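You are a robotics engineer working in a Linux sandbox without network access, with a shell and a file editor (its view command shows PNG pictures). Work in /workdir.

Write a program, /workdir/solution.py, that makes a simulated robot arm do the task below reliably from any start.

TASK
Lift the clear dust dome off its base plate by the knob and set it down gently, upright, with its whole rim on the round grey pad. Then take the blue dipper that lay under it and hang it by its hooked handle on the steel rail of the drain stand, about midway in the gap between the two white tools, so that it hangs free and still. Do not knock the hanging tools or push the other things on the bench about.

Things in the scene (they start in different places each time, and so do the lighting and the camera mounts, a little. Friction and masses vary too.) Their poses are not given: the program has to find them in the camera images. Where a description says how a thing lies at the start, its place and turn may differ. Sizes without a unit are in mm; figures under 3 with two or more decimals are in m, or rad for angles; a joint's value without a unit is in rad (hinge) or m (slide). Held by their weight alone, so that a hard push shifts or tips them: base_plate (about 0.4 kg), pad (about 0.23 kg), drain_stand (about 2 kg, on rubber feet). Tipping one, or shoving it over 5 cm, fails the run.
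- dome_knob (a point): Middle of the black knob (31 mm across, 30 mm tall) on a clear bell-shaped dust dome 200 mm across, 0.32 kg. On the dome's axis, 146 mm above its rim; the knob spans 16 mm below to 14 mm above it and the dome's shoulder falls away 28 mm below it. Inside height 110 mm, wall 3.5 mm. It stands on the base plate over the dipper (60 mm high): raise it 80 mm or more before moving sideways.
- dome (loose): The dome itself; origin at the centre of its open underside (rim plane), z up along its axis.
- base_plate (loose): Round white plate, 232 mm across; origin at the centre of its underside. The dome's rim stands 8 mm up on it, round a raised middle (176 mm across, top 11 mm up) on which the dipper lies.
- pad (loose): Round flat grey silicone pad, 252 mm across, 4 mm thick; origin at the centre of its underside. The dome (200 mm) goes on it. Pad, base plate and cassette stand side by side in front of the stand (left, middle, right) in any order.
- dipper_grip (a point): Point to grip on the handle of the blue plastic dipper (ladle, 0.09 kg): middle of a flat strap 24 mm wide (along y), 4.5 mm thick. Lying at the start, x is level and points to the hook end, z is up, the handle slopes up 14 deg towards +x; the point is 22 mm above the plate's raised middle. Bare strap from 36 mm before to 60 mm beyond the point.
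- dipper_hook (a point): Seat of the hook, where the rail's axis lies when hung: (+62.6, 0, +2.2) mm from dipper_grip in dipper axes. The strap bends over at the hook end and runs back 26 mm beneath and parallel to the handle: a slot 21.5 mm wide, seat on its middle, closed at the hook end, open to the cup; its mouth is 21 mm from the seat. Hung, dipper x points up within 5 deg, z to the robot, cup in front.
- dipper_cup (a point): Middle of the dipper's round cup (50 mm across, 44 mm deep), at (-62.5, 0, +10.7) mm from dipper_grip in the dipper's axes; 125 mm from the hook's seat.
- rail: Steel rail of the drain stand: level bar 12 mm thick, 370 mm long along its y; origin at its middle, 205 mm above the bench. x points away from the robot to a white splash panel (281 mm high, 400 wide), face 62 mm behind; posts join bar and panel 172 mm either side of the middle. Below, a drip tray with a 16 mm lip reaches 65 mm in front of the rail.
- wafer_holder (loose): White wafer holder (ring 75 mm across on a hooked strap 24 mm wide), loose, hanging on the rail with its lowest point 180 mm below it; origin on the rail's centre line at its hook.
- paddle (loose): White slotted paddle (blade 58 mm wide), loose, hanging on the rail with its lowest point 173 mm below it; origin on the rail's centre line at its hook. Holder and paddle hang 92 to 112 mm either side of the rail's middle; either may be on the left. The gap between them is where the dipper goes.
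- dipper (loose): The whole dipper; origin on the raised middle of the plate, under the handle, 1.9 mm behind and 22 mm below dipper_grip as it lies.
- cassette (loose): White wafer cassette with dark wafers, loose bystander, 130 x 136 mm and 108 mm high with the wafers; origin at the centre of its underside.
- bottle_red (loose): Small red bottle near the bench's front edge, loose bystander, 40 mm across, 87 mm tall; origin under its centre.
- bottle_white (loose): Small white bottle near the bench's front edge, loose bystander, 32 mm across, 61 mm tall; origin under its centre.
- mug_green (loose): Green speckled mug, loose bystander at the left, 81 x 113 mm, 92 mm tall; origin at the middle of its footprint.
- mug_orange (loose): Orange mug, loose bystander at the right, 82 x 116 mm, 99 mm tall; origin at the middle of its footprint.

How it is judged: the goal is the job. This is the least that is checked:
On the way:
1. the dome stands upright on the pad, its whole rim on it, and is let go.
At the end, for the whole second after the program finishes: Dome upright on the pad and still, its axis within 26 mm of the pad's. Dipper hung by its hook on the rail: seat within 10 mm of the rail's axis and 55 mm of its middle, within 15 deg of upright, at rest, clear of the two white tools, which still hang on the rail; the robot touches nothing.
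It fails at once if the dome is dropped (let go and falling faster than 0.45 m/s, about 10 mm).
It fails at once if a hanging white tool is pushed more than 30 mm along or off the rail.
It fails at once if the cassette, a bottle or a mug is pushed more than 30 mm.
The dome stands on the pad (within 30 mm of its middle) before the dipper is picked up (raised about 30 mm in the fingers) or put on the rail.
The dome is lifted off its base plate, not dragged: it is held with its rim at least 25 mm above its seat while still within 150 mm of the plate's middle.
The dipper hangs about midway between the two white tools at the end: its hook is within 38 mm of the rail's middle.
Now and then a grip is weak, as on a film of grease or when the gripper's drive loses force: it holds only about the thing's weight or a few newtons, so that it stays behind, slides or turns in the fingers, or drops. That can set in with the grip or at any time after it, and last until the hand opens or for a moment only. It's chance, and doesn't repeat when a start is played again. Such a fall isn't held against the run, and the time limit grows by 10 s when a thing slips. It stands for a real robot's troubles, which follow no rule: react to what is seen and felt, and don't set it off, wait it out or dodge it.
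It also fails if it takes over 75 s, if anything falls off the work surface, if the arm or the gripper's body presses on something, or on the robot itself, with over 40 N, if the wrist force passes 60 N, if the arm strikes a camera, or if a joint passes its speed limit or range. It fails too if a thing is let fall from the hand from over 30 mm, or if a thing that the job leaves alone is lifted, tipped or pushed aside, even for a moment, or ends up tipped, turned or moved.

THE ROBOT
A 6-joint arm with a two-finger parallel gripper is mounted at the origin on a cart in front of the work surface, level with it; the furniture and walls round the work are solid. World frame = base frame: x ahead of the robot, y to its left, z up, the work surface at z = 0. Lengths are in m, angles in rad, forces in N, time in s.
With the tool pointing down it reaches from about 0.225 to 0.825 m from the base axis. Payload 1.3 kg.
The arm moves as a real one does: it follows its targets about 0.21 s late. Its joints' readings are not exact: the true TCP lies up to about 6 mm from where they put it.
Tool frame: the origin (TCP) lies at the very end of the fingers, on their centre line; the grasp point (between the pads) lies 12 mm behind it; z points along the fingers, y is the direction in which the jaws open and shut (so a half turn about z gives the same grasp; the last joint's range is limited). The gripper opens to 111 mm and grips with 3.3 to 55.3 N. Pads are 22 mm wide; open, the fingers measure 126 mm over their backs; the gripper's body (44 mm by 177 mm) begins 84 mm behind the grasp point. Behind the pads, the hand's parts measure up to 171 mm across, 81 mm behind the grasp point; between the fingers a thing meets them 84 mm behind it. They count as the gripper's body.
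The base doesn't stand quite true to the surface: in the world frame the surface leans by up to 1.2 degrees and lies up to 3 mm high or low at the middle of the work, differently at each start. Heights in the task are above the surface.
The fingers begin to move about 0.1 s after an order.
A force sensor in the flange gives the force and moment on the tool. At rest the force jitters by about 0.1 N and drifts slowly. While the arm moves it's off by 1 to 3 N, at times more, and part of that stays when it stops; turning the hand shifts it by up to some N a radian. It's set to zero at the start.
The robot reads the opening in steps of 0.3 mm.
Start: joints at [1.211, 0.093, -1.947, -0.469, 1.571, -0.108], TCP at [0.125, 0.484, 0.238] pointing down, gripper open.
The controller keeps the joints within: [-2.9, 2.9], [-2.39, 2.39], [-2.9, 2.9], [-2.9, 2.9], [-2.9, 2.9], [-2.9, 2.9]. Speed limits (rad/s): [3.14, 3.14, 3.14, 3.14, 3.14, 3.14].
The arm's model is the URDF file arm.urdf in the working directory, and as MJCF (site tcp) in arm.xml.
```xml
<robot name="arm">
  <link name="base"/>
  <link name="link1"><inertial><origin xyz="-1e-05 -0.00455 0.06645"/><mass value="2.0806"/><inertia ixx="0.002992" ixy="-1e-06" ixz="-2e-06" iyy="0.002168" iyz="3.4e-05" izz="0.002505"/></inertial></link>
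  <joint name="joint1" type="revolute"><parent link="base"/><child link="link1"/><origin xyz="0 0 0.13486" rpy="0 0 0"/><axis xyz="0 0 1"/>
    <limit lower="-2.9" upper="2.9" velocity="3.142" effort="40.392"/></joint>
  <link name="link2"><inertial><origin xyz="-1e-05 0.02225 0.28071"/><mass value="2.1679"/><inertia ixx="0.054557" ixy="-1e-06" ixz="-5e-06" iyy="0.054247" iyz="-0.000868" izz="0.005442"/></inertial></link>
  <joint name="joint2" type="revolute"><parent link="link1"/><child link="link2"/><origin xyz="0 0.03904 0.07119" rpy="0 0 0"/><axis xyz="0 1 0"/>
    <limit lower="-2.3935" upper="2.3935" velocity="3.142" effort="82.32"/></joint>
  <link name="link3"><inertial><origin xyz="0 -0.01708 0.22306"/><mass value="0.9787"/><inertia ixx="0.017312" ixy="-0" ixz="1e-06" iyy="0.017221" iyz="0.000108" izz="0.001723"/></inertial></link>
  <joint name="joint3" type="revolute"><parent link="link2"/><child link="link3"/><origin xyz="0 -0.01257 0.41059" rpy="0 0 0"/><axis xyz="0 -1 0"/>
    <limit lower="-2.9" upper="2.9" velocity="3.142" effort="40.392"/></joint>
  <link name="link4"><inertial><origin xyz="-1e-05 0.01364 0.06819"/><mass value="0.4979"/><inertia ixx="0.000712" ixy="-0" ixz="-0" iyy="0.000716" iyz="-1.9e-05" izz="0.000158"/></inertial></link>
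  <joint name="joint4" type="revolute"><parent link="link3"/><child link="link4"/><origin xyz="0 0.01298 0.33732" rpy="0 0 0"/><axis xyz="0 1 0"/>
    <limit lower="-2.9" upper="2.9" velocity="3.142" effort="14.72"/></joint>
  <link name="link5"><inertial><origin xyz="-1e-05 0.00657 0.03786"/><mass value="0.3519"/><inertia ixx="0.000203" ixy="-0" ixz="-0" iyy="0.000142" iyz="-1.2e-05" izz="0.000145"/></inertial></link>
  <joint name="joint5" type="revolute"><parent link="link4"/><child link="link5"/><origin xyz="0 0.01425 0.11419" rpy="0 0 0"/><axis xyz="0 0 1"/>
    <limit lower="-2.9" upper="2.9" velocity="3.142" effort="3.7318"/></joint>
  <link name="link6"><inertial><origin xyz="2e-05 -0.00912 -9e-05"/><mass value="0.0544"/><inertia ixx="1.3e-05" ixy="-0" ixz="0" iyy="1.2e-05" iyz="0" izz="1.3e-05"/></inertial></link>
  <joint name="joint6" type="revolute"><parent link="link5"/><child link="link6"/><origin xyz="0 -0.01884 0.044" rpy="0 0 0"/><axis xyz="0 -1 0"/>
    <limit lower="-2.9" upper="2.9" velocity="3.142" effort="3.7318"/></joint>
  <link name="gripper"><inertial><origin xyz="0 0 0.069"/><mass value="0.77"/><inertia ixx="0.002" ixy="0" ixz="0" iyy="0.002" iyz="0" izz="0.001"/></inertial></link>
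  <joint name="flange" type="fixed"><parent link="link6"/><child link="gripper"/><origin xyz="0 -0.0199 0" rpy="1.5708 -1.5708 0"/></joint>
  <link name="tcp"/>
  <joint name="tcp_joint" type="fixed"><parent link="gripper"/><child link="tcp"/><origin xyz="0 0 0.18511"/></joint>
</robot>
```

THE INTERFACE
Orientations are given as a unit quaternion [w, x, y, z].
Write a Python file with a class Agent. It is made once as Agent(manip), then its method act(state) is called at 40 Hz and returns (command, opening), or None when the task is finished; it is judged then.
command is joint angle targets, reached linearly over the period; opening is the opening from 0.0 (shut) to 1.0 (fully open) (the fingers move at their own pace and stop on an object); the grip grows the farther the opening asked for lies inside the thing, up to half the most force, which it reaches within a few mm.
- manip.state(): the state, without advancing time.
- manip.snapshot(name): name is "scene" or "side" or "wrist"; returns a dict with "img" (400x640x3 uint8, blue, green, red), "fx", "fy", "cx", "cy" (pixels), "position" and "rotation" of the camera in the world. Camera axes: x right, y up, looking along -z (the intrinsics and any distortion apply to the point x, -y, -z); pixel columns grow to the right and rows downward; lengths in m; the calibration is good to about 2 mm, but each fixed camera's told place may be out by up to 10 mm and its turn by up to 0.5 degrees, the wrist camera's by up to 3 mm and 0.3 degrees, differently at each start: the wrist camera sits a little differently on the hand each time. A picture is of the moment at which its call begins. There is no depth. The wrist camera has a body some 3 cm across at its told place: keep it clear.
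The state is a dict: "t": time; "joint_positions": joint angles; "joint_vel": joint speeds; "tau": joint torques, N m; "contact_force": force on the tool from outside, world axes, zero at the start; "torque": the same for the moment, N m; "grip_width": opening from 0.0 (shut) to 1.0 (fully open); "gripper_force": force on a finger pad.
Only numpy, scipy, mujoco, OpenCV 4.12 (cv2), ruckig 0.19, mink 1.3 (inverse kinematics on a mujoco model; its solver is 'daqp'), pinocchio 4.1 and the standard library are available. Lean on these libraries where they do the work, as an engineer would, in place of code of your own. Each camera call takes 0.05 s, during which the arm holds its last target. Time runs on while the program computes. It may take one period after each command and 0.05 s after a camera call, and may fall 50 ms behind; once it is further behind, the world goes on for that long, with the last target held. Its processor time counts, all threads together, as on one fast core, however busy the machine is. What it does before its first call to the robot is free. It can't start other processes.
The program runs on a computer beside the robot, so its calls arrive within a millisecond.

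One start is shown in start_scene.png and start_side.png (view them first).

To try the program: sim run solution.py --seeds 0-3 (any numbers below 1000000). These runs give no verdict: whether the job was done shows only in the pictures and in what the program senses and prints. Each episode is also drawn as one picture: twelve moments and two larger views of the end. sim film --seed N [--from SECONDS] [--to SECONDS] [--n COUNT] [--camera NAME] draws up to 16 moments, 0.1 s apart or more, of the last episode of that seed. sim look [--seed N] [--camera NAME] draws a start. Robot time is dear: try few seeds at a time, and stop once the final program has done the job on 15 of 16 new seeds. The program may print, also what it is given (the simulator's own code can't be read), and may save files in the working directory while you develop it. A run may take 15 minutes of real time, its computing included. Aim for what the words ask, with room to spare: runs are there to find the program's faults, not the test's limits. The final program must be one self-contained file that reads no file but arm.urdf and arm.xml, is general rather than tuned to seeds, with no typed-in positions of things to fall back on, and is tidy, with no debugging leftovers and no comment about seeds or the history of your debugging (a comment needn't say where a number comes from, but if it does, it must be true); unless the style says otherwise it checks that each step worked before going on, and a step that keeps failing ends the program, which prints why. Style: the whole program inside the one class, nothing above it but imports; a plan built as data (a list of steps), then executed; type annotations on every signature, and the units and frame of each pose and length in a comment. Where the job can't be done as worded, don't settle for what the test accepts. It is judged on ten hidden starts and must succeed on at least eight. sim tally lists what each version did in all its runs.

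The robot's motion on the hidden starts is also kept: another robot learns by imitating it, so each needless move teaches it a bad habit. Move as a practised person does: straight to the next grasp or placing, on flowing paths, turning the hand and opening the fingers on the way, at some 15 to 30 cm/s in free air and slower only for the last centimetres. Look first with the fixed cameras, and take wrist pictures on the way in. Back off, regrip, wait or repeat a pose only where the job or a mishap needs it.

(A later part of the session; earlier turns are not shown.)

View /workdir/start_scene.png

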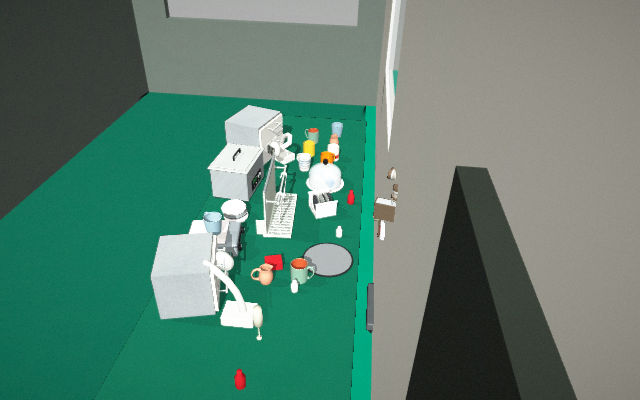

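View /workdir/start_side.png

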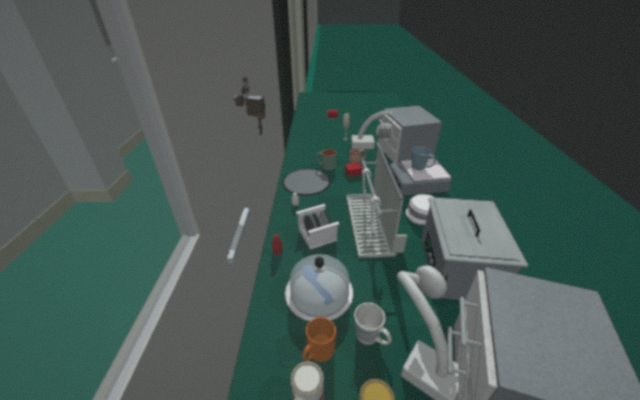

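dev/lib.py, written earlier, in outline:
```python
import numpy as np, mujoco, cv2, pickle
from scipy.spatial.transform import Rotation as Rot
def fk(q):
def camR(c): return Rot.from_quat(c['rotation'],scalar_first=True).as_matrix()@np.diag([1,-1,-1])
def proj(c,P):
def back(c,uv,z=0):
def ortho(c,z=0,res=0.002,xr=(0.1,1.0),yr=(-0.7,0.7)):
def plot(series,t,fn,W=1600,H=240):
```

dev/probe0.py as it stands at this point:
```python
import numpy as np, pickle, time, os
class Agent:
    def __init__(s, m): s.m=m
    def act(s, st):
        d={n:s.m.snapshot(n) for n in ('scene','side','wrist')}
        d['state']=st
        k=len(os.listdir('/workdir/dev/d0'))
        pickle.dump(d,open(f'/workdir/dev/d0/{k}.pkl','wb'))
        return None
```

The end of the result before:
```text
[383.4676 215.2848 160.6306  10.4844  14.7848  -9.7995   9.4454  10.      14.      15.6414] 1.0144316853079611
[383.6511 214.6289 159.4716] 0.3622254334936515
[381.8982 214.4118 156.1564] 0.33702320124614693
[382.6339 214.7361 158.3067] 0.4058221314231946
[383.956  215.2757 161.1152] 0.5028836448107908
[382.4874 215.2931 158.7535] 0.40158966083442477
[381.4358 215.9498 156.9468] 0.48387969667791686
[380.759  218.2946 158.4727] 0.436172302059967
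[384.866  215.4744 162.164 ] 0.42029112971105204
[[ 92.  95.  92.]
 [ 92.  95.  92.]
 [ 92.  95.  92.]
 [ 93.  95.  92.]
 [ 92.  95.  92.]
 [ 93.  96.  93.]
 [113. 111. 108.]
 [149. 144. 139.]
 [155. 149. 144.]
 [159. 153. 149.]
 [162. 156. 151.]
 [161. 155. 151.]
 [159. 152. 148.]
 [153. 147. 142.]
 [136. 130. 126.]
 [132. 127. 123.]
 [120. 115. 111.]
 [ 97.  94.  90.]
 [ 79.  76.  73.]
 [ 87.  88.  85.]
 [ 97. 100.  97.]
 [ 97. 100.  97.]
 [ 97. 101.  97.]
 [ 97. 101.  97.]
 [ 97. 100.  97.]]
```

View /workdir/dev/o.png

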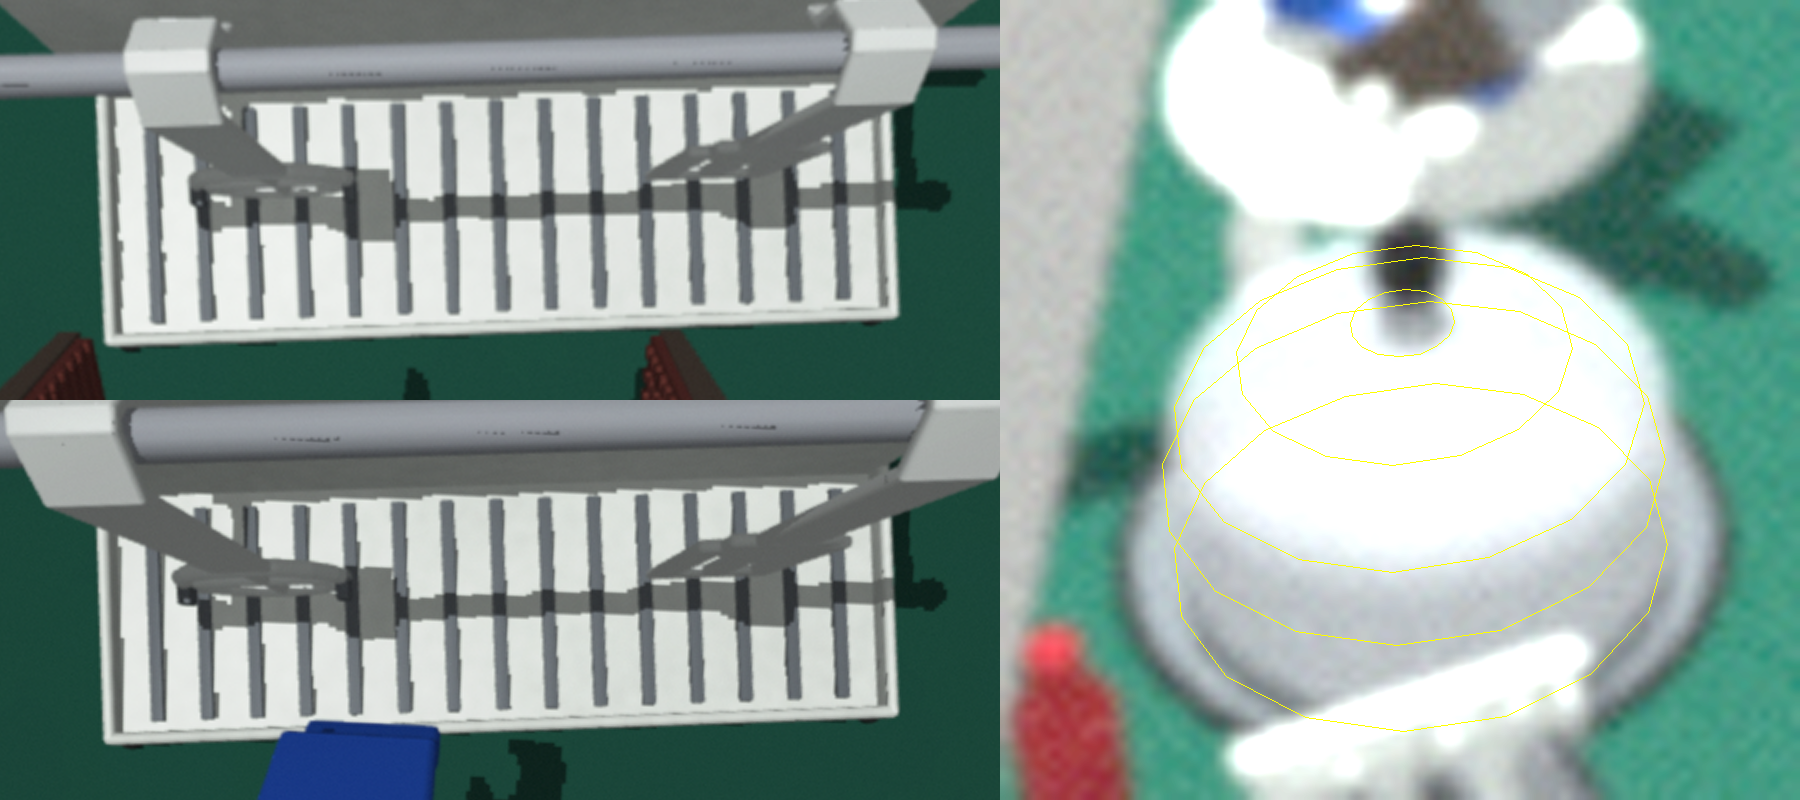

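```bash
cd /workdir; cat > solution.py <<'E'
from __future__ import annotations

from collections import Counter, deque
from collections.abc import Callable, Generator
from typing import Any, NamedTuple

import cv2
import mink
import mujoco
import numpy as np
import ruckig
from scipy.optimize import least_squares
from scipy.spatial.transform import Rotation


class Agent:
    """Moves the dust dome to the pad, then hangs the dipper on the rail.

    Lengths are in m, angles in rad, forces in N, times in s; everything is in the world
    frame unless a comment names another.
    A *pose* is [x, y, z, yaw, tilt, roll]; positive tilt raises the x axis.
    A *frame* is the 4x4 matrix of a pose.
    The *hand frame* lies at the grasp point, x towards the wrist camera, y along the jaws'
    travel, z back along the fingers, so at zero tilt the fingers point straight down.
    The *handle frame* is the dipper's frame tilted so that x runs along the strap.
    Steps are generators that yield once per control period.
    """

    class Mishap(Exception):
        """A step's check failed; the message says why."""

    class Step(NamedTuple):
        name: str
        run: Callable[[], Generator]
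        resume: str  # the step to go on from after a mishap

    class View(NamedTuple):
        image: np.ndarray  # blue, green, red
        lens: np.ndarray  # 3x3 intrinsics, pixels
        camera: np.ndarray  # frame of the camera: x right, y down, z ahead
        hand: np.ndarray  # frame of the hand when the picture was taken

    PERIOD = 0.025  # s
    TRIES = 4  # mishaps in one step that end the program
    FAST = 0.26  # m/s in free air
    TURN_RATE = 1.2  # rad/s of the hand
    JOINT_RATE = 2.4  # rad/s, cap on the joint targets

    STROKE = 0.111  # m between the open pads
    OPEN = 0.056  # m between the pads round the knob or the strap
    TIP = 0.012  # m from the grasp point to the TCP

    KNOB_HEIGHT = 0.146  # m above the dome's rim
    KNOB_WIDTH = 0.030  # m between the pads when gripped
    SEAT_HEIGHT = 0.008  # m above the bench: the dome's rim on the plate
    CARRY_HEIGHT = 0.135  # m above the bench: the carried rim, clear of the cassette
    PAD_RADIUS, PAD_HEIGHT = 0.126, 0.004  # m
    BENCH_SLOPE = 0.021  # rad, at most

    RAIL_HEIGHT, RAIL_RADIUS = 0.205, 0.006  # m
    TRAY_FRONT, TRAY_HALF, TRAY_HEIGHT = 0.065, 0.200, 0.016  # m before the rail, along it, up

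    STRAP_WIDTH = 0.024  # m
    STRAP_SLOPE = np.radians(14)  # of the handle frame in the dipper's frame
    LYING_HEIGHT = 0.033  # m above the bench: dipper_grip on the plate
    GRASP_TILT = np.radians(-24)  # of the hand; more would bring the camera down to the cassette
    PLUMB = np.radians(92.5)  # tilt of the freely hanging dipper
    # Where the rail's axis passes as the hook goes on, in the handle frame (m):
    # behind the lip, in the slot's mouth, on the seat.
    BEHIND, MOUTH, SEAT = (0.020, 0.0, -0.050), (0.025, 0.0, -0.0145), (0.0605, 0.0, -0.013)

    def __init__(self, manip: Any) -> None:
        cv2.setNumThreads(1)
        self.manip = manip
        self.arm = mink.Configuration(mujoco.MjModel.from_xml_path("arm.xml"))
        self.tcp_task = mink.FrameTask("tcp", "site", position_cost=1.0, orientation_cost=0.3)
        self.hand_to_tcp = self.frame([0, 0, -self.TIP, 0, 0, np.pi])
        self.knob_shape = [self.lathe([(-0.0155, 0.0105), (-0.010, 0.015), (0.0095, 0.015), (0.014, 0.010)])]
        self.dipper_shape = self.model_dipper()

        self.state: dict[str, Any] = {}
        self.forces: deque[np.ndarray] = deque(maxlen=16)  # N, the latest wrist readings
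        self.joints = np.zeros(6)  # rad, the last targets
        self.sent_at = 0.0  # s
        self.lead = 0.0  # s by which the next target runs ahead
        self.opening = self.OPEN  # m
        self.goal = np.zeros(6)  # hand pose at which all strokes under way will end
        self.strokes: list[tuple[float, ruckig.Trajectory, np.ndarray]] = []  # start, profile, pose change

        self.knob = np.zeros(3)  # m, middle of the knob
        self.plate = np.zeros(3)  # m, middle of the plate's underside
        self.pad = np.zeros(3)  # m, middle of the pad's top
        self.pad_votes = np.zeros(0)  # the wrist pictures' evidence round pad_guess
        self.pad_guess = np.zeros(3)  # m, the pad as the fixed cameras see it
        self.rail = np.eye(4)  # frame of the rail
        self.rail_seen_at = -np.inf  # s
        self.dipper = np.eye(4)  # frame of the dipper, at dipper_grip
        self.held = np.eye(4)  # frame of the gripped dipper in the hand frame
        self.seen_at = -np.inf  # s, when the thing being reached for or held was last measured
        self.hang_tilt = 0.0  # rad, of the hand at the rail

        self.plan = [
            self.Step("survey", self.survey, "survey"),
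            self.Step("grip dome", self.grip_dome, "grip dome"),
            self.Step("set dome on pad", self.set_dome, "grip dome"),
            self.Step("grip dipper", self.grip_dipper, "grip dipper"),
            self.Step("hook dipper on rail", self.hook_dipper, "grip dipper"),
            self.Step("let dipper hang", self.let_hang, "grip dipper"),
        ]
        self.program = self.execute()

    # ---- Execution ----

    def act(self, state: dict[str, Any]) -> tuple[np.ndarray, float] | None:
        if not self.state:
            self.joints = np.array(state["joint_positions"])
            self.goal = self.pose(self.hand_at(self.joints))
        self.state = state
        self.forces.append(np.array(state["contact_force"]))
        self.lead = 0.0
        try:
            next(self.program)
        except StopIteration:
            return None
        due = self.now() + self.PERIOD + self.lead
        change = self.solve(self.goal - self.remaining(due), self.joints) - self.joints
        allowed = self.JOINT_RATE * np.clip(due - self.sent_at, self.PERIOD, 3 * self.PERIOD)
        self.joints = self.joints + change * allowed / max(allowed, np.abs(change).max())
        self.sent_at = due
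        return self.joints, self.opening / self.STROKE

    def execute(self) -> Generator:
        names = [step.name for step in self.plan]
        mishaps: Counter[str] = Counter()
        index = 0
        while index < len(self.plan):
            step = self.plan[index]
            try:
                yield from step.run()
                index += 1
            except self.Mishap as why:
                self.halt()
                mishaps[step.name] += 1
                print(f"{self.now():.1f} s, {step.name}: {why}")
                if mishaps[step.name] >= self.TRIES:
                    print(f"Giving up: '{step.name}' keeps failing ({why}).")
                    return
                index = names.index(step.resume)
        print(f"Done after {self.now():.1f} s.")

    # ---- Steps ----

    def survey(self) -> Generator:
        """Finds knob, pad and stand roughly with the fixed cameras."""
        views = [self.snapshot("scene"), self.snapshot("side")]
        self.knob = self.find_knob(views)
        self.plate = self.knob - [0, 0, self.KNOB_HEIGHT + self.SEAT_HEIGHT]
        self.pad = self.pad_guess = self.find_pad(views)
        self.rail = self.find_stand(views)
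        yield

    def grip_dome(self) -> Generator:
        yaw = np.arctan2(self.knob[1], self.knob[0])

        def above(height: float) -> Callable[[], np.ndarray]:
            return lambda: np.r_[self.knob + [0, 0, height], yaw, 0, 0]

        self.opening = self.OPEN
        yield from self.travel(above(0.075), self.FAST, 0.04, self.watch_dome)
        yield from self.ensure_seen(self.watch_dome, "the knob")
        yield from self.travel(above(0.03), 0.15, 0.02, self.watch_dome)
        yield from self.travel(above(0.0), 0.08, 0.0, guard=self.bump_guard(12.0))
        view = yield from self.picture()
        if np.linalg.norm(self.knob[:2] - self.plate[:2]) < 0.06:
            self.plate = self.knob - [0, 0, self.KNOB_HEIGHT + self.SEAT_HEIGHT]
        yield from self.close_on(self.KNOB_WIDTH, "knob")

    def set_dome(self) -> Generator:
        start = self.goal.copy()
        yaw = np.arctan2(self.pad[1], self.pad[0])
        distance = np.linalg.norm(self.pad[:2] - start[:2])
        rest = self.plate[2] + self.PAD_HEIGHT + self.KNOB_HEIGHT  # m, z of the knob over the pad
        doubt = 0.005 + self.BENCH_SLOPE * np.linalg.norm(self.pad[:2] - self.plate[:2])  # m, in rest
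        high = rest + (self.CARRY_HEIGHT if distance > 0.05 else 0.035)

        def over_pad(z: float) -> Callable[[], np.ndarray]:
            return lambda: np.r_[self.pad[:2], z, yaw, 0, 0]

        def holding() -> bool:
            self.knob = np.r_[self.hand()[:2, 3], rest]
            return self.check_grip(self.KNOB_WIDTH, "dome")

        yield from self.travel(lambda: np.r_[start[:2], high, start[3:]], self.FAST, 0.035, self.watch_pad, holding)
        yield from self.travel(over_pad(high), self.FAST, 0.035, self.watch_pad, holding)
        loaded = np.median(self.forces, axis=0)[2]  # N, with the dome's weight

        def landed() -> bool:
            return holding() or self.forces[-1][2] - loaded > 6.0

        if not (yield from self.travel(over_pad(rest + doubt + 0.004), 0.2, 0.004, guard=landed)):
            yield from self.travel(over_pad(rest - doubt - 0.004), 0.025, 0.0, guard=landed)
        self.halt(at_hand=True)
        yield from self.pause(0.1)
        yield from self.let_go()

        start = self.goal.copy()
        self.knob = start[:3]
        yield from self.travel(lambda: start + [0, 0, 0.06, 0, 0, 0], self.FAST, 0.025)
        self.seen_at = -np.inf
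        yield from self.ensure_seen(self.watch_knob, "the knob")
        miss = np.linalg.norm(self.knob[:2] - self.pad[:2])
        if miss > 0.016 or abs(self.knob[2] - rest) > doubt + 0.008:
            raise self.Mishap(f"the dome does not stand right on the pad ({miss * 1000:.0f} mm off its middle)")

    def grip_dipper(self) -> Generator:
        def above(height: float) -> Callable[[], np.ndarray]:
            return lambda: np.r_[self.dipper[:3, 3] + [0, 0, height], self.pose(self.dipper)[3], self.GRASP_TILT, 0]

        self.opening = self.OPEN
        self.seen_at = -np.inf
        yield from self.travel(above(0.16), self.FAST, 0.05, self.watch_dipper)
        yield from self.ensure_seen(self.watch_dipper, "the dipper")
        yield from self.travel(above(0.025), 0.2, 0.015, self.watch_dipper)
        yield from self.travel(above(0.002), 0.06, 0.0, guard=self.bump_guard(8.0))
        yield from self.close_on(self.STRAP_WIDTH, "strap")
        self.held = np.linalg.inv(self.hand()) @ self.dipper

    def hook_dipper(self) -> Generator:
        def holding() -> bool:
            return self.check_grip(self.STRAP_WIDTH, "dipper")

        def over_rail() -> np.ndarray:
            return self.hook_pose(self.BEHIND) + [-0.02, 0, 0.07, 0, 0, 0]

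        lifted = self.goal + [0, 0, 0.17, 0, 0, 0]
        self.hang_tilt = self.choose_hang_tilt()
        yield from self.travel(lambda: lifted, self.FAST, 0.065, self.watch_held, holding)
        yield from self.travel(over_rail, self.FAST, 0.03, self.watch_hook, holding)
        yield from self.ensure_seen(self.watch_hook, "the rail", lambda: self.rail_seen_at)
        yield from self.travel(lambda: self.hook_pose(self.BEHIND), 0.16, 0.02, self.watch_hook, holding)
        yield from self.travel(lambda: self.hook_pose(self.MOUTH), 0.08, 0.004, self.watch_hook, holding)
        yield from self.travel(lambda: self.hook_pose(self.SEAT), 0.06, 0.012, guard=self.bump_guard(5.0))

    def let_hang(self) -> Generator:
        plumb = self.plumb_pose()
        self.opening = self.state["grip_width"] * self.STROKE - 0.0003
        yield from self.pause(0.25)
        yield from self.travel(lambda: plumb, 0.05, 0.0)
        yield from self.let_go()
        away = self.pose(self.frame(plumb) @ self.frame([0, 0, 0.07, 0, 0, 0]))
        yield from self.travel(lambda: away, 0.15, 0.0)
        for _ in range(6):
            yield from self.picture()
            yield from self.pause(0.1)

    # ---- Hooking geometry ----

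    def hook_pose(self, point: tuple[float, float, float]) -> np.ndarray:
        """Hand pose that puts a point of the handle frame (m) on the middle of the rail."""
        tilt = min(self.hang_tilt + self.pose(self.held)[4], self.PLUMB)
        handle = self.rail @ self.frame([0, 0, 0, 0, tilt + self.STRAP_SLOPE, 0]) @ self.frame([*-np.array(point), 0, 0, 0])
        return self.pose(handle @ self.frame([0, 0, 0, 0, -self.STRAP_SLOPE, 0]) @ np.linalg.inv(self.held))

    def plumb_pose(self) -> np.ndarray:
        """Hand pose, turned as on seating the hook, with the gripped spot swung plumb round the rail."""
        seated = self.hook_pose(self.SEAT)
        swing = self.frame([0, 0, 0, 0, max(0.0, self.PLUMB - self.hang_tilt - self.pose(self.held)[4]), 0])
        return np.r_[(self.rail @ swing @ np.linalg.inv(self.rail) @ np.r_[seated[:3], 1])[:3], seated[3:]]

    def choose_hang_tilt(self) -> float:
        """The greatest tilt of the hand (rad) that keeps the low-slung joint 4 clear of the dome's knob."""
        joints = self.joints
        along = np.linspace(0, 1, 12)[:, None]
        for tilt in np.radians(np.arange(46, 29, -2)):
            self.hang_tilt = tilt
            gaps = []
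            for pose in (self.hook_pose(self.SEAT), self.plumb_pose()):
                joints = self.solve(pose, joints, rounds=5)
                elbow, low, wrist = (self.arm.data.body(f"link{n}").xpos for n in (3, 4, 5))
                half_axle = 0.05 * self.arm.data.joint("joint4").xaxis
                spine = np.vstack([low + (end - low) * along for end in (elbow, wrist, low + half_axle, low - half_axle)])
                gaps.append(np.linalg.norm(spine - self.knob, axis=1).min())
            if min(gaps) > 0.063:  # m: the links' radius, the knob's and a margin
                break
        return tilt

    # ---- Motion ----

    def now(self) -> float:
        return self.manip.state()["t"]

    @staticmethod
    def frame(pose: Any) -> np.ndarray:
        matrix = np.eye(4)
        matrix[:3, :3] = Rotation.from_euler("ZYX", [pose[3], -pose[4], pose[5]]).as_matrix()
        matrix[:3, 3] = pose[:3]
        return matrix

    @staticmethod
    def pose(frame: np.ndarray) -> np.ndarray:
        return np.r_[frame[:3, 3], Rotation.from_matrix(frame[:3, :3]).as_euler("ZYX") * [1, -1, 1]]

    def hand_at(self, joints: np.ndarray) -> np.ndarray:
        self.arm.update(joints)
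        return self.arm.get_transform_frame_to_world("tcp", "site").as_matrix() @ np.linalg.inv(self.hand_to_tcp)

    def hand(self) -> np.ndarray:
        """The hand's frame by the joint readings."""
        return self.hand_at(self.state["joint_positions"])

    def solve(self, pose: np.ndarray, joints: np.ndarray, rounds: int = 2) -> np.ndarray:
        """Joint angles near the given ones that put the hand at a pose."""
        self.arm.update(joints)
        self.tcp_task.set_target(mink.SE3.from_matrix(self.frame(pose) @ self.hand_to_tcp))
        for _ in range(rounds):
            self.arm.integrate_inplace(mink.solve_ik(self.arm, [self.tcp_task], 1.0, "daqp", 1e-6), 1.0)
        return self.arm.q.copy()

    def stroke(self, goal: np.ndarray, speed: float) -> None:
        """Starts a jerk-limited straight stroke to a hand pose, on top of those still under way."""
        change = goal - self.goal
        length, angle = np.linalg.norm(change[:3]) + 1e-6, np.linalg.norm(change[3:]) + 1e-6
        limits = ruckig.InputParameter(1)
        limits.target_position = [1.0]
        limits.max_velocity = [min(speed / length, self.TURN_RATE / angle)]
        limits.max_acceleration = [min(0.7 / length, 3.0 / angle)]
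        limits.max_jerk = [min(4.0 / length, 16.0 / angle, 1200.0)]
        profile = ruckig.Trajectory(1)
        ruckig.Ruckig(1).calculate(limits, profile)
        start = self.now()
        self.strokes = [s for s in self.strokes if s[0] + s[1].duration > start] + [(start, profile, change)]
        self.goal = goal.copy()

    def remaining(self, time: float) -> np.ndarray:
        """The pose change that the strokes have yet to make at a time."""
        return sum((change * (1 - profile.at_time(min(time - start, profile.duration))[0][0])
                    for start, profile, change in self.strokes), np.zeros(6))

    def halt(self, at_hand: bool = False) -> None:
        """Stops at the present target, or back where the lagging hand is."""
        self.goal = self.pose(self.hand()) if at_hand else self.goal - self.remaining(self.now())
        self.strokes = []

    def travel(self, aim: Callable[[], np.ndarray], speed: float, blend: float,
               watch: Callable[[View], Generator] | None = None,
               guard: Callable[[], bool] = lambda: False) -> Generator:
        """Heads for the hand pose aim() at a speed (m/s), re-aiming after each picture given to watch.

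        Returns False a distance blend (m) short of it, so that the next stroke rounds the
        corner, or on the hand's arrival if blend is zero; returns True as soon as guard does.
        """
        self.stroke(aim(), speed)
        next_picture = self.now() + 0.1
        while True:
            left = self.remaining(self.now())
            if blend == 0 and not left.any():
                left = self.goal - self.pose(self.hand())
                if self.now() > self.strokes[-1][0] + self.strokes[-1][1].duration + 0.35:
                    return False
            if np.linalg.norm(left * [1, 1, 1, 0.15, 0.15, 0.15]) <= max(blend, 0.0012):
                return False
            if guard():
                return True
            if watch and self.now() >= next_picture:
                next_picture = self.now() + 0.3
                yield from watch((yield from self.picture()))
                self.stroke(aim(), speed / 2)
            yield

    def pause(self, seconds: float) -> Generator:
        end = self.now() + seconds
        while self.now() < end:
            yield

    def bump_guard(self, limit: float) -> Callable[[], bool]:
        """A guard that fails once the wrist force departs by limit (N) from its present level."""
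        level = np.median(self.forces, axis=0)

        def guard() -> bool:
            if min(np.linalg.norm(self.forces[-n] - level) for n in (1, 2)) > limit:
                self.halt(at_hand=True)
                raise self.Mishap("the hand met something on its way")
            return False

        return guard

    def close_on(self, width: float, what: str) -> Generator:
        """Shuts the fingers and checks that they press on something of a width (m)."""
        self.opening = 0.0
        deadline = self.now() + 1.0
        while self.state["gripper_force"] < 18.0 and self.now() < deadline:
            yield
        if self.state["gripper_force"] < 18.0 or abs(self.state["grip_width"] * self.STROKE - width) > 0.004:
            raise self.Mishap(f"no firm grip on the {what}")

    def check_grip(self, width: float, what: str) -> bool:
        if self.state["grip_width"] * self.STROKE < width - 0.006:
            raise self.Mishap(f"the {what} slipped from the fingers")
        return False

    def let_go(self) -> Generator:
        clear = self.state["grip_width"] + 0.005 / self.STROKE
        self.opening = self.OPEN
        deadline = self.now() + 1.0
        while self.state["grip_width"] < clear:
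            if self.now() > deadline:
                raise self.Mishap("the fingers do not open")
            yield

    # ---- Pictures ----

    def snapshot(self, name: str) -> View:
        hand = self.hand_at(self.manip.state()["joint_positions"])
        shot = self.manip.snapshot(name)
        camera = np.eye(4)
        camera[:3, :3] = Rotation.from_quat(shot["rotation"], scalar_first=True).as_matrix() * [1, -1, -1]
        camera[:3, 3] = shot["position"]
        lens = np.array([[shot["fx"], 0, shot["cx"]], [0, shot["fy"], shot["cy"]], [0, 0, 1]])
        return self.View(shot["img"], lens, camera, hand)

    def picture(self) -> Generator:
        """Returns a wrist view; the target first runs ahead, so that the arm glides through the call."""
        self.lead = self.PERIOD
        yield
        return self.snapshot("wrist")

    def ensure_seen(self, watch: Callable[[View], Generator], what: str,
                    when: Callable[[], float] | None = None) -> Generator:
        """Goes on at once if a thing was measured just now, else takes pictures until it is."""
        deadline = self.now() + 1.2
        while self.now() - (when() if when else self.seen_at) > 0.6:
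            if self.now() > deadline:
                raise self.Mishap(f"cannot see {what}")
            yield from watch((yield from self.picture()))

    @staticmethod
    def project(view: View, points: np.ndarray) -> np.ndarray:
        rays = (points - view.camera[:3, 3]) @ view.camera[:3, :3] @ view.lens.T
        return rays[..., :2] / np.maximum(rays[..., 2:], 1e-3)

    @staticmethod
    def rectify(view: View, image: np.ndarray, centre: np.ndarray, down: Any, right: Any,
                half: tuple[int, int]) -> np.ndarray:
        """Resamples an image on a plane grid: steps down and right (m), half cells either side of centre.

        Cells outside the picture are NaN.
        """
        corner = centre - half[0] * np.array(down) - half[1] * np.array(right) - view.camera[:3, 3]
        homography = view.lens @ view.camera[:3, :3].T @ np.c_[right, down, corner]
        return cv2.warpPerspective(image, homography, (2 * half[1] + 1, 2 * half[0] + 1),
                                   flags=cv2.INTER_LINEAR | cv2.WARP_INVERSE_MAP, borderValue=[np.nan] * 4)

    @staticmethod
    def bench_green(image: np.ndarray) -> np.ndarray:
        """1 where the green bench shows, lit or shaded, 0 elsewhere."""
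        blue, green, red = cv2.split(image.astype(np.float32))
        return np.clip((green - np.maximum(red, 3 * blue - 2 * green)) / (green + 8) * 3 - 0.2, 0, 1)

    # ---- Finding things from afar ----

    CELL = 0.004  # m, of the top-view maps
    REACH_MIDDLE, REACH_CELLS = (0.5, 0.0), (100, 170)  # m; cells along x and y either side

    def top_view(self, view: View, image: np.ndarray, centre: np.ndarray, half: tuple[int, int]) -> np.ndarray:
        return self.rectify(view, image, centre, [self.CELL, 0, 0], [0, self.CELL, 0], half)

    def green_slopes(self, view: View, centre: np.ndarray, half: tuple[int, int]) -> list[np.ndarray]:
        """Slopes along x and y of bench_green in a top view; 1 across a clean border."""
        green = cv2.GaussianBlur(self.bench_green(self.top_view(view, view.image.astype(np.float32), centre, half)), (7, 7), 1.2)
        return [3.4 * np.nan_to_num(slope) for slope in np.gradient(green)]

    def outline_votes(self, slopes: list[np.ndarray], points: np.ndarray, normals: np.ndarray) -> np.ndarray:
        """For each cell as an outline's origin, the share of its points (m) with bench just outside."""
        cells = np.round(points / self.CELL).astype(int)
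        reach = np.abs(cells).max(axis=0)
        votes = 0
        for slope, weights in zip(slopes, normals.T):
            kernel = np.zeros(2 * reach + 1, np.float32)
            np.add.at(kernel, tuple((cells + reach).T), weights / len(points))
            votes = votes + cv2.filter2D(slope, -1, kernel, borderType=cv2.BORDER_CONSTANT)
        return votes

    def pad_outline(self) -> tuple[np.ndarray, np.ndarray]:
        angles = np.linspace(0, 2 * np.pi, 120, endpoint=False)
        normals = np.c_[np.cos(angles), np.sin(angles)]
        return self.PAD_RADIUS * normals, normals

    def agree(self, maps: list[np.ndarray], centre: np.ndarray) -> tuple[np.ndarray, float]:
        """The place (m) that both fixed cameras' maps favour, allowing for their errors, and its score."""
        slack = 5  # cells
        total = sum(cv2.dilate(votes, np.ones((2 * slack + 1,) * 2)) for votes in maps) / len(maps)
        best = np.array(np.unravel_index(total.argmax(), total.shape))
        low = np.maximum(best - slack, 0)
        windows = [votes[low[0]:best[0] + slack + 1, low[1]:best[1] + slack + 1] for votes in maps]
        peaks = [low + np.unravel_index(window.argmax(), window.shape) for window in windows]
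        trust = np.array([max(window.max(), 1e-3) for window in windows]) * [1, 2]  # the side camera is nearer
        cell = np.average(peaks, axis=0, weights=trust) - np.array(total.shape) // 2
        return centre + np.r_[cell * self.CELL, 0], float(total.max())

    def find_knob(self, views: list[View]) -> np.ndarray:
        """A small black spot at the knob's height, over a plate-sized patch that is not bench."""
        centre = np.r_[self.REACH_MIDDLE, self.SEAT_HEIGHT + self.KNOB_HEIGHT]
        maps = []
        for view in views:
            light = cv2.GaussianBlur(view.image.max(axis=2).astype(np.float32), (3, 3), 0.7)
            light = np.nan_to_num(self.top_view(view, light, centre, self.REACH_CELLS))
            around = cv2.morphologyEx(light, cv2.MORPH_CLOSE, cv2.getStructuringElement(cv2.MORPH_ELLIPSE, (13, 13)))
            spot = cv2.GaussianBlur((around - light) / (around + 10), (0, 0), 1.5)
            floor = self.top_view(view, view.image.astype(np.float32), centre * [1, 1, 0], self.REACH_CELLS)
            covered = 1 - cv2.blur(np.nan_to_num(self.bench_green(floor), nan=1), (41, 41))
            maps.append(spot * covered ** 2)
        knob, score = self.agree(maps, centre)
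        if score < 0.25:
            raise self.Mishap("cannot find the dome's knob")
        return knob

    def find_pad(self, views: list[View]) -> np.ndarray:
        centre = np.r_[self.REACH_MIDDLE, self.PAD_HEIGHT]
        plate_cell = np.round((self.plate - centre)[:2] / self.CELL).astype(int) + self.REACH_CELLS
        maps = [self.outline_votes(self.green_slopes(view, centre, self.REACH_CELLS), *self.pad_outline()) for view in views]
        for votes in maps:
            cv2.circle(votes, plate_cell[::-1].tolist(), round(0.2 / self.CELL), 0, -1)
        pad, score = self.agree(maps, centre)
        if score < 0.25:
            raise self.Mishap("cannot find the pad")
        return pad

    def find_stand(self, views: list[View]) -> np.ndarray:
        """The rail's frame, from the front and the two ends of the drip tray."""
        centre = np.r_[self.REACH_MIDDLE, self.TRAY_HEIGHT]
        slopes = [self.green_slopes(view, centre, self.REACH_CELLS) for view in views]
        front = [(-self.TRAY_FRONT, y, -1, 0) for y in np.linspace(-self.TRAY_HALF, self.TRAY_HALF, 60)]
        ends = [(x, side * self.TRAY_HALF, 0, side) for x in np.linspace(-self.TRAY_FRONT, 0.02, 16) for side in (-1, 1)]
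        outline = np.array(front + ends)

        def match(yaw: float) -> tuple[float, float, np.ndarray]:
            turn = self.frame([0, 0, 0, yaw, 0, 0])[:2, :2].T
            place, score = self.agree([self.outline_votes(s, outline[:, :2] @ turn, outline[:, 2:] @ turn) for s in slopes], centre)
            return score, yaw, place

        score, yaw, place = max((match(yaw) for yaw in np.radians(np.arange(-12, 13, 2))), key=lambda found: found[0])
        if score < 0.3:
            raise self.Mishap("cannot find the drain stand")
        return self.frame([*place[:2], self.RAIL_HEIGHT, yaw, 0, 0])

    # ---- Measuring things from the wrist ----

    @staticmethod
    def lathe(rings: list[tuple[float, float]]) -> np.ndarray:
        """Corner points of a round body about z, from (z, radius) pairs in m."""
        angles = np.linspace(0, 2 * np.pi, 20, endpoint=False)
        return np.array([(r * np.cos(a), r * np.sin(a), z) for z, r in rings for a in angles])

    def model_dipper(self) -> list[np.ndarray]:
        """The dipper as convex parts: their corner points in m, in the dipper's frame."""
        # In mm, in the handle frame: the strap's centre line (x, z) and its bevelled section (y, z).
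        bends = np.array([(-75.4, 0), (60, 0), (71.5, -11), (71.5, -15), (60.5, -26), (47.5, -26), (41.4, -30.3)])
        section = [(sy * y, sz * z) for y, z in ((10.6, 2.25), (11.8, 1.0)) for sy in (-1, 1) for sz in (-1, 1)]
        parts = []
        for start, end in zip(bends, bends[1:]):
            run, rise = (end - start) / np.linalg.norm(end - start)
            parts.append(np.array([(x - h * rise, y, z + h * run) for x, z in (start, end) for y, h in section]) / 1000)
        cup = self.lathe([(-0.0386, 0.025), (-0.072, 0.0246), (-0.0783, 0.0223)])
        parts.append(cup[:, ::-1] + [0, 0, 0.0257])
        return [part @ self.frame([0, 0, 0, 0, self.STRAP_SLOPE, 0])[:3, :3].T for part in parts]

    @staticmethod
    def border(level: np.ndarray, contour: np.ndarray, count: int) -> tuple[np.ndarray, np.ndarray]:
        """About count points of a contour moved onto the zero of level (pixels), and their inward normals."""
        points = contour[::max(1, len(contour) // count), 0]
        x, y = points[((points > 3) & (points < np.array(level.shape[::-1]) - 4)).all(axis=1)].T
        slope = np.c_[level[y, x + 1] - level[y, x - 1], level[y + 1, x] - level[y - 1, x]] / 2
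        steep = np.linalg.norm(slope, axis=1, keepdims=True) + 1e-6
        return np.c_[x, y] - slope / steep * np.clip(level[y, x, None] / steep, -1.5, 1.5), slope / steep

    def blue_border(self, view: View) -> np.ndarray:
        """Points (pixels) on the dipper's silhouette, except where the fingers hide it."""
        blue, green, red = cv2.split(cv2.GaussianBlur(view.image.astype(np.float32), (5, 5), 0.8))
        tint, box = blue - green, np.ones((5, 5))
        sure = ((tint > 14) & (tint > 0.3 * blue) & (red < 0.45 * blue)).astype(np.uint8)
        level = tint - 0.5 * cv2.dilate(tint, box)
        mask = ((level > 0) & cv2.dilate(sure, box)) | cv2.erode(sure, box)
        contours = [c for c in cv2.findContours(mask, cv2.RETR_EXTERNAL, cv2.CHAIN_APPROX_NONE)[0] if len(c) > 60]
        if not contours:
            return np.zeros((0, 2))
        points, inward = self.border(level, np.vstack(contours), 110)
        x, y = np.round(points - 2.5 * inward).astype(int).T
        finger = (red[y, x] > green[y, x]) & (red[y, x] > 1.12 * blue[y, x])
        return points[~finger]

    def fit(self, view: View, shape: list[np.ndarray], points: np.ndarray, guess: np.ndarray,
            spread: list[float]) -> tuple[np.ndarray, float]:
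        """Fits convex parts to silhouette points; returns their frame and the share of points that fit.

        spread is how far (m, rad) the leading entries of the pose may stray from guess, in its own frame.
        """
        corners, splits = np.vstack(shape), np.cumsum([len(part) for part in shape])[:-1]

        def moved(strays: np.ndarray) -> np.ndarray:
            return guess @ self.frame(np.r_[strays * spread, np.zeros(6 - len(spread))])

        def misfit(strays: np.ndarray) -> np.ndarray:
            frame = moved(strays)
            outside = np.inf
            for part in np.split(self.project(view, corners @ frame[:3, :3].T + frame[:3, 3]), splits):
                hull = part[cv2.convexHull(part.astype(np.float32), returnPoints=False)[:, 0]] @ [1, 1j]
                sides = np.append(hull[1:], hull[0]) - hull
                outward = -1j * sides / (np.abs(sides) + 1e-9)
                reach = points @ [outward.real, outward.imag] - (hull * outward.conj()).real
                outside = np.minimum(outside, reach.max(axis=1))
            return np.r_[outside, strays]

        strays = np.zeros(len(spread))
        for scale in (6.0, 0.7):  # pixels
            result = least_squares(misfit, strays, loss="soft_l1", f_scale=scale, max_nfev=7, ftol=0.01)
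            strays = result.x
        return moved(strays), float(np.mean(np.abs(result.fun[:len(points)]) < 1.5))

    def watch_knob(self, view: View) -> Generator:
        """Measures the knob: the round black spot nearest to where it is expected."""
        level = cv2.GaussianBlur(view.image.max(axis=2).astype(np.float32), (5, 5), 0.8)
        level = 0.3 * cv2.dilate(level, np.ones((7, 7))) + 5 - level
        black = cv2.morphologyEx((view.image.max(axis=2) < 36).astype(np.uint8), cv2.MORPH_OPEN, np.ones((5, 5)))
        spots = []
        for contour in cv2.findContours(black, cv2.RETR_LIST, cv2.CHAIN_APPROX_NONE)[0]:
            area = cv2.contourArea(contour)
            (x, y), radius = cv2.minEnclosingCircle(contour)
            if area > max(300, 0.6 * np.pi * radius ** 2):
                ray = view.camera[:3, :3] @ np.linalg.solve(view.lens, [x, y, 1])
                place = view.camera[:3, 3] + ray * view.lens[0, 0] * 0.0168 * np.sqrt(np.pi * np.linalg.norm(ray) / area)
                spots.append((np.linalg.norm(place - self.knob), place, contour))
        for distance, place, contour in sorted(spots, key=lambda spot: spot[0])[:1]:
            points = self.border(level, contour, 50)[0]
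            if distance < 0.12 and len(points) > 40:
                frame, share = self.fit(view, self.knob_shape, points, self.frame([*place, 0, 0, 0]), [0.02] * 3)
                if share > 0.7:
                    self.knob, self.seen_at = frame[:3, 3], self.now()
        yield

    def watch_pad(self, view: View) -> Generator:
        """Adds a picture's evidence for the pad's rim to that of the earlier ones."""
        search, rim = 12, 36  # cells
        votes = self.outline_votes(self.green_slopes(view, self.pad_guess, (search + rim,) * 2), *self.pad_outline())
        votes = votes[rim:-rim, rim:-rim]
        self.pad_votes = self.pad_votes + votes if self.pad_votes.size else votes
        if self.pad_votes.max() > 0.6:
            peak = np.maximum(self.pad_votes - 0.85 * self.pad_votes.max(), 0)
            cell = (np.indices(peak.shape) * peak).sum(axis=(1, 2)) / peak.sum() - search
            self.pad = self.pad_guess + np.r_[cell * self.CELL, 0]
        yield

    def watch_dome(self, view: View) -> Generator:
        """Measures the knob and the pad, and sees through the dome which way the dipper lies."""
        before = self.seen_at
        yield from self.watch_knob(view)
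        yield from self.watch_pad(view)
        if self.seen_at > before and np.linalg.norm(self.knob[:2] - self.plate[:2]) < 0.06:
            self.dipper = self.guess_dipper(view, self.knob + [0, 0, self.LYING_HEIGHT - self.KNOB_HEIGHT - self.SEAT_HEIGHT])

    def guess_dipper(self, view: View, grip: np.ndarray) -> np.ndarray:
        """The frame, lying at grip (m), in which the dipper covers the bluest pixels."""
        tint = np.clip(view.image[..., 0].astype(np.float32) - view.image[..., 2], 0, 60)
        # In m, in the dipper's frame: points on the strap, then across the cup.
        body = [(x, 0, x / 4) for x in np.linspace(-0.03, 0.06, 8)]
        body += [(x, y, 0.011) for x in (-0.07, -0.06, -0.05) for y in (-0.019, 0, 0.019)]
        frames = np.array([self.frame([*grip, yaw, 0, 0]) for yaw in np.radians(np.arange(-180, 180, 5))])
        pixels = self.project(view, np.einsum("fij,pj->fpi", frames[:, :3, :3], body) + grip).astype(np.float32)
        return frames[cv2.remap(tint, pixels, None, cv2.INTER_LINEAR).sum(axis=1).argmax()]

    def watch_dipper(self, view: View) -> Generator:
        """Measures the lying dipper."""
        ends = self.project(view, np.array([(-0.08, 0, 0.02, 1), (0.05, 0, 0.012, 1)]) @ self.dipper[:3].T)
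        if ((ends > 10) & (ends < np.array(view.image.shape[1::-1]) - 10)).all():
            points = self.blue_border(view)
            yield
            if len(points) > 50:
                level = self.frame([*self.pose(self.dipper)[:4], 0, 0])
                frame, share = self.fit(view, self.dipper_shape, points, level, [0.02, 0.02, 0.005, 0.3, 0.01, 0.01])
                if share > 0.75:
                    self.dipper, self.seen_at = frame, self.now()

    def watch_held(self, view: View) -> Generator:
        """Measures how the dipper sits in the fingers."""
        points = self.blue_border(view)
        yield
        if len(points) > 40:
            frame, share = self.fit(view, self.dipper_shape, points, view.hand @ self.held, [0.01, 0.004, 0.01, 0.02, 0.3, 0.02])
            if share > 0.75:
                self.held, self.seen_at = np.linalg.inv(view.hand) @ frame, self.now()

    def tray_edge(self, view: View, image: np.ndarray, near: list[float], outward: list[float],
                  half_length: float) -> np.ndarray | None:
        """The point (m) on a straight edge of the tray; near (m) and outward are in the rail's frame."""
        step, reach = 0.001, 40  # m, cells
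        centre, out = (self.rail @ [*near, self.TRAY_HEIGHT - self.RAIL_HEIGHT, 1])[:3], self.rail[:3, :2] @ outward
        along = np.cross(out, [0, 0, half_length / 12])
        green = self.bench_green(self.rectify(view, image, centre, along, step * out, (12, reach)))
        rise = np.nan_to_num(green[:, 6:] - green[:, :-6]).mean(axis=0)
        if rise.max() < 0.5:
            return None
        cells = np.arange(len(rise))
        weights = np.maximum(rise - 0.25, 0) * (np.abs(cells - rise.argmax()) < 8)
        return centre + step * out * (np.average(cells, weights=weights) + 3 - reach)

    def watch_rail(self, view: View) -> None:
        """Measures the rail: its height, middle and turn by the tray's edges, its distance by its own."""
        image, eye = view.image.astype(np.float32), view.camera[:3, 3]
        edges = [self.tray_edge(view, image, [-self.TRAY_FRONT, side * 0.14], [-1, 0], 0.04) for side in (1, -1)]
        edges += [self.tray_edge(view, image, [-0.03, side * self.TRAY_HALF], [0, side], 0.02) for side in (1, -1)]
        if any(edge is None for edge in edges):
            return
        along = (edges[0] - edges[1]) / np.linalg.norm(edges[0] - edges[1])
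        ahead = np.cross(along, [0, 0, 1])
        scale = 2 * self.TRAY_HALF / ((edges[2] - edges[3]) @ along)
        front, _, left, right = eye + scale * (np.array(edges) - eye)
        middle = front + along * (((left + right) / 2 - front) @ along) + ahead * self.TRAY_FRONT
        middle[2] += self.RAIL_HEIGHT - self.TRAY_HEIGHT
        if abs(middle[2] - self.RAIL_HEIGHT) > 0.018:
            return

        # The steel is bluer than the panel and the tray: find its two borders, a diameter apart.
        step, reach, radius = self.RAIL_RADIUS / 20, 70, 20  # m, cells, cells
        across = np.cross(along, middle - eye)
        across /= np.linalg.norm(across)
        strip = self.rectify(view, image, middle, 0.002 * along, step * across, (32, reach))
        if np.isnan(strip).any():
            return
        strip = np.log(strip + 8)
        bare = strip[(strip[..., 0] - strip[..., 1]).max(axis=1) < 0.25]
        if len(bare) < 16:
            return
        shade, tint = np.median(bare[..., 1], axis=0), np.mean(bare[..., 0] - bare[..., 1], axis=0)
        jump, bluer = np.minimum(np.abs(shade[4:] - shade[:-4]), 0.25), tint[4:] - tint[:-4]
        score = np.sqrt(np.maximum(jump + 5 * bluer, 0)[:-2 * radius] * np.maximum(jump - 5 * bluer, 0)[2 * radius:])
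        self.rail_score = score.max()
        if score.max() < 0.1:
            return
        ray = middle + across * step * (score.argmax() + 2 + radius - reach) - eye
        axis = eye + ray * (middle[2] - eye[2]) / ray[2]
        self.rail = self.frame([*(middle + ahead * ((axis - middle) @ ahead)), np.arctan2(ahead[1], ahead[0]), 0, 0])
        self.rail_seen_at = self.now()

    def watch_hook(self, view: View) -> Generator:
        self.watch_rail(view)
        yield from self.watch_held(view)
E
cd dev; cat > off.py <<'E'
import sys,os,time
from lib import *
os.chdir('/workdir'); sys.path.insert(0,'/workdir'); sys.dont_write_bytecode=True
from solution import Agent
class Fake:
    def state(s): return dict(t=s.c.get('t',0),joint_positions=s.c.get('q',np.zeros(6)))
    def snapshot(s,n): return s.c
def mk():
    f=Fake(); a=Agent(f)
    def view(c): f.c=c; return a.snapshot('x')
    return a,view
def run(g):
    if g is not None:
        for _ in g: pass
E
cat > t_fixed.py <<'E'
from off import *
import glob
ims=[]
for k in range(len(glob.glob('dev/d0/*.pkl'))):
    d=pickle.load(open(f'dev/d0/{k}.pkl','rb')); a,view=mk(); V=[view(d['scene']),view(d['side'])]
    sc=[]; ag=a.agree
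    def agree(m,c): r=ag(m,c); sc.append(r[1]); return r
    a.agree=agree; t=time.process_time()
    a.knob=a.find_knob(V); t1=time.process_time(); a.plate=a.knob-[0,0,.154]; a.pad=a.find_pad(V); t2=time.process_time(); a.rail=a.find_stand(V)
    print(k,a.knob[:2],a.pad[:2],a.pose(a.rail)[[0,1,3]],np.array([sc[0],sc[1],max(sc[2:])]),np.diff([t,t1,t2,time.process_time()]))
    c=d['side']; im=cv2.convertScaleAbs(cv2.resize(c['img'][130:350,250:420],None,fx=1.8,fy=1.8,interpolation=cv2.INTER_CUBIC),alpha=1.3)
    P=lambda X:((proj(c,X)-[250,130]+.5)*1.8).astype(np.int32)
    cv2.circle(im,tuple(P(a.knob)),3,(0,0,255),-1); cv2.polylines(im,[P(np.c_[a.pad_outline()[0],np.zeros(120)]+a.pad)],True,(0,255,255))
    cv2.polylines(im,[P(np.array([[0,-.185,0,1],[0,.185,0,1]])@a.rail[:3].T)],False,(0,0,255)); ims.append(im)
cv2.imwrite('dev/o.png',np.vstack([np.hstack(ims[i:i+6]) for i in range(0,18,6)]))
E
python3 t_fixed.py
```

```text
0 [0.3739 0.2261] [ 0.4031 -0.0818] [ 0.6394 -0.0325  0.0349] [0.5457 0.6801 0.754 ] [0.0249 0.0196 0.1326]
1 [0.508  0.3364] [ 0.405  -0.2742] [ 0.6694 -0.0662  0.    ] [0.6304 0.7318 0.7289] [0.0212 0.0164 0.1248]
2 [ 0.5647 -0.2851] [0.4251 0.2432] [0.6928 0.1152 0.1047] [0.5472 0.6003 0.7518] [0.0195 0.0179 0.1298]
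3 [ 0.4214 -0.2156] [0.424  0.2666] [0.6747 0.0069 0.0698] [0.6435 0.7565 0.7536] [0.0207 0.0185 0.1329]
4 [ 0.5071 -0.2612] [0.4303 0.1906] [0.6709 0.0309 0.1047] [0.6792 0.7461 0.7495] [0.0215 0.0197 0.1321]
5 [ 0.4149 -0.3484] [0.4172 0.0924] [0.6548 0.0978 0.0349] [0.6106 0.7684 0.7225] [0.0216 0.0189 0.138 ]
6 [ 0.4156 -0.3264] [0.4833 0.399 ] [ 0.6378  0.0407 -0.0698] [0.614  0.7097 0.6925] [0.02   0.0181 0.1267]
7 [0.4877 0.2775] [ 0.4438 -0.0065] [ 0.6655  0.003  -0.0349] [0.4937 0.7624 0.7412] [0.0197 0.0179 0.1356]
8 [0.457  0.0355] [0.4466 0.396 ] [ 0.6716 -0.0227  0.0349] [0.5721 0.6626 0.746 ] [0.0242 0.0197 0.136 ]
9 [0.4658 0.048 ] [ 0.4211 -0.2485] [0.6952 0.0441 0.1047] [0.6152 0.7431 0.7064] [0.0256 0.0175 0.1291]
10 [ 0.4184 -0.3279] [ 0.468 -0.032] [ 0.696   0.0255 -0.0349] [0.4851 0.6587 0.6729] [0.0254 0.0184 0.1334]
11 [ 0.4623 -0.0812] [0.4084 0.3855] [0.6841 0.0587 0.1047] [0.573  0.7518 0.7394] [0.0265 0.0203 0.1379]
12 [ 0.4663 -0.0583] [0.44  0.296] [0.672 0.094 0.   ] [0.5894 0.6831 0.5745] [0.0266 0.019  0.1328]
13 [ 0.4491 -0.42  ] [0.408  0.3356] [0.672  0.0637 0.1047] [0.6874 0.7027 0.7298] [0.0262 0.0175 0.122 ]
14 [0.5287 0.2597] [ 0.4465 -0.2914] [ 0.6678 -0.1192  0.    ] [0.49   0.705  0.6897] [0.0233 0.0171 0.1188]
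15 [0.4393 0.0436] [ 0.5128 -0.2801] [0.7018 0.0124 0.    ] [0.6639 0.5392 0.7616] [0.0232 0.0166 0.1233]
16 [0.448  0.3502] [0.4537 0.0117] [0.6866 0.0462 0.    ] [0.6047 0.7505 0.7148] [0.0248 0.0178 0.1196]
17 [ 0.4532 -0.1348] [ 0.4108 -0.3589] [0.6781 0.0064 0.    ] [0.661  0.6384 0.7443] [0.0247 0.0188 0.1189]
```

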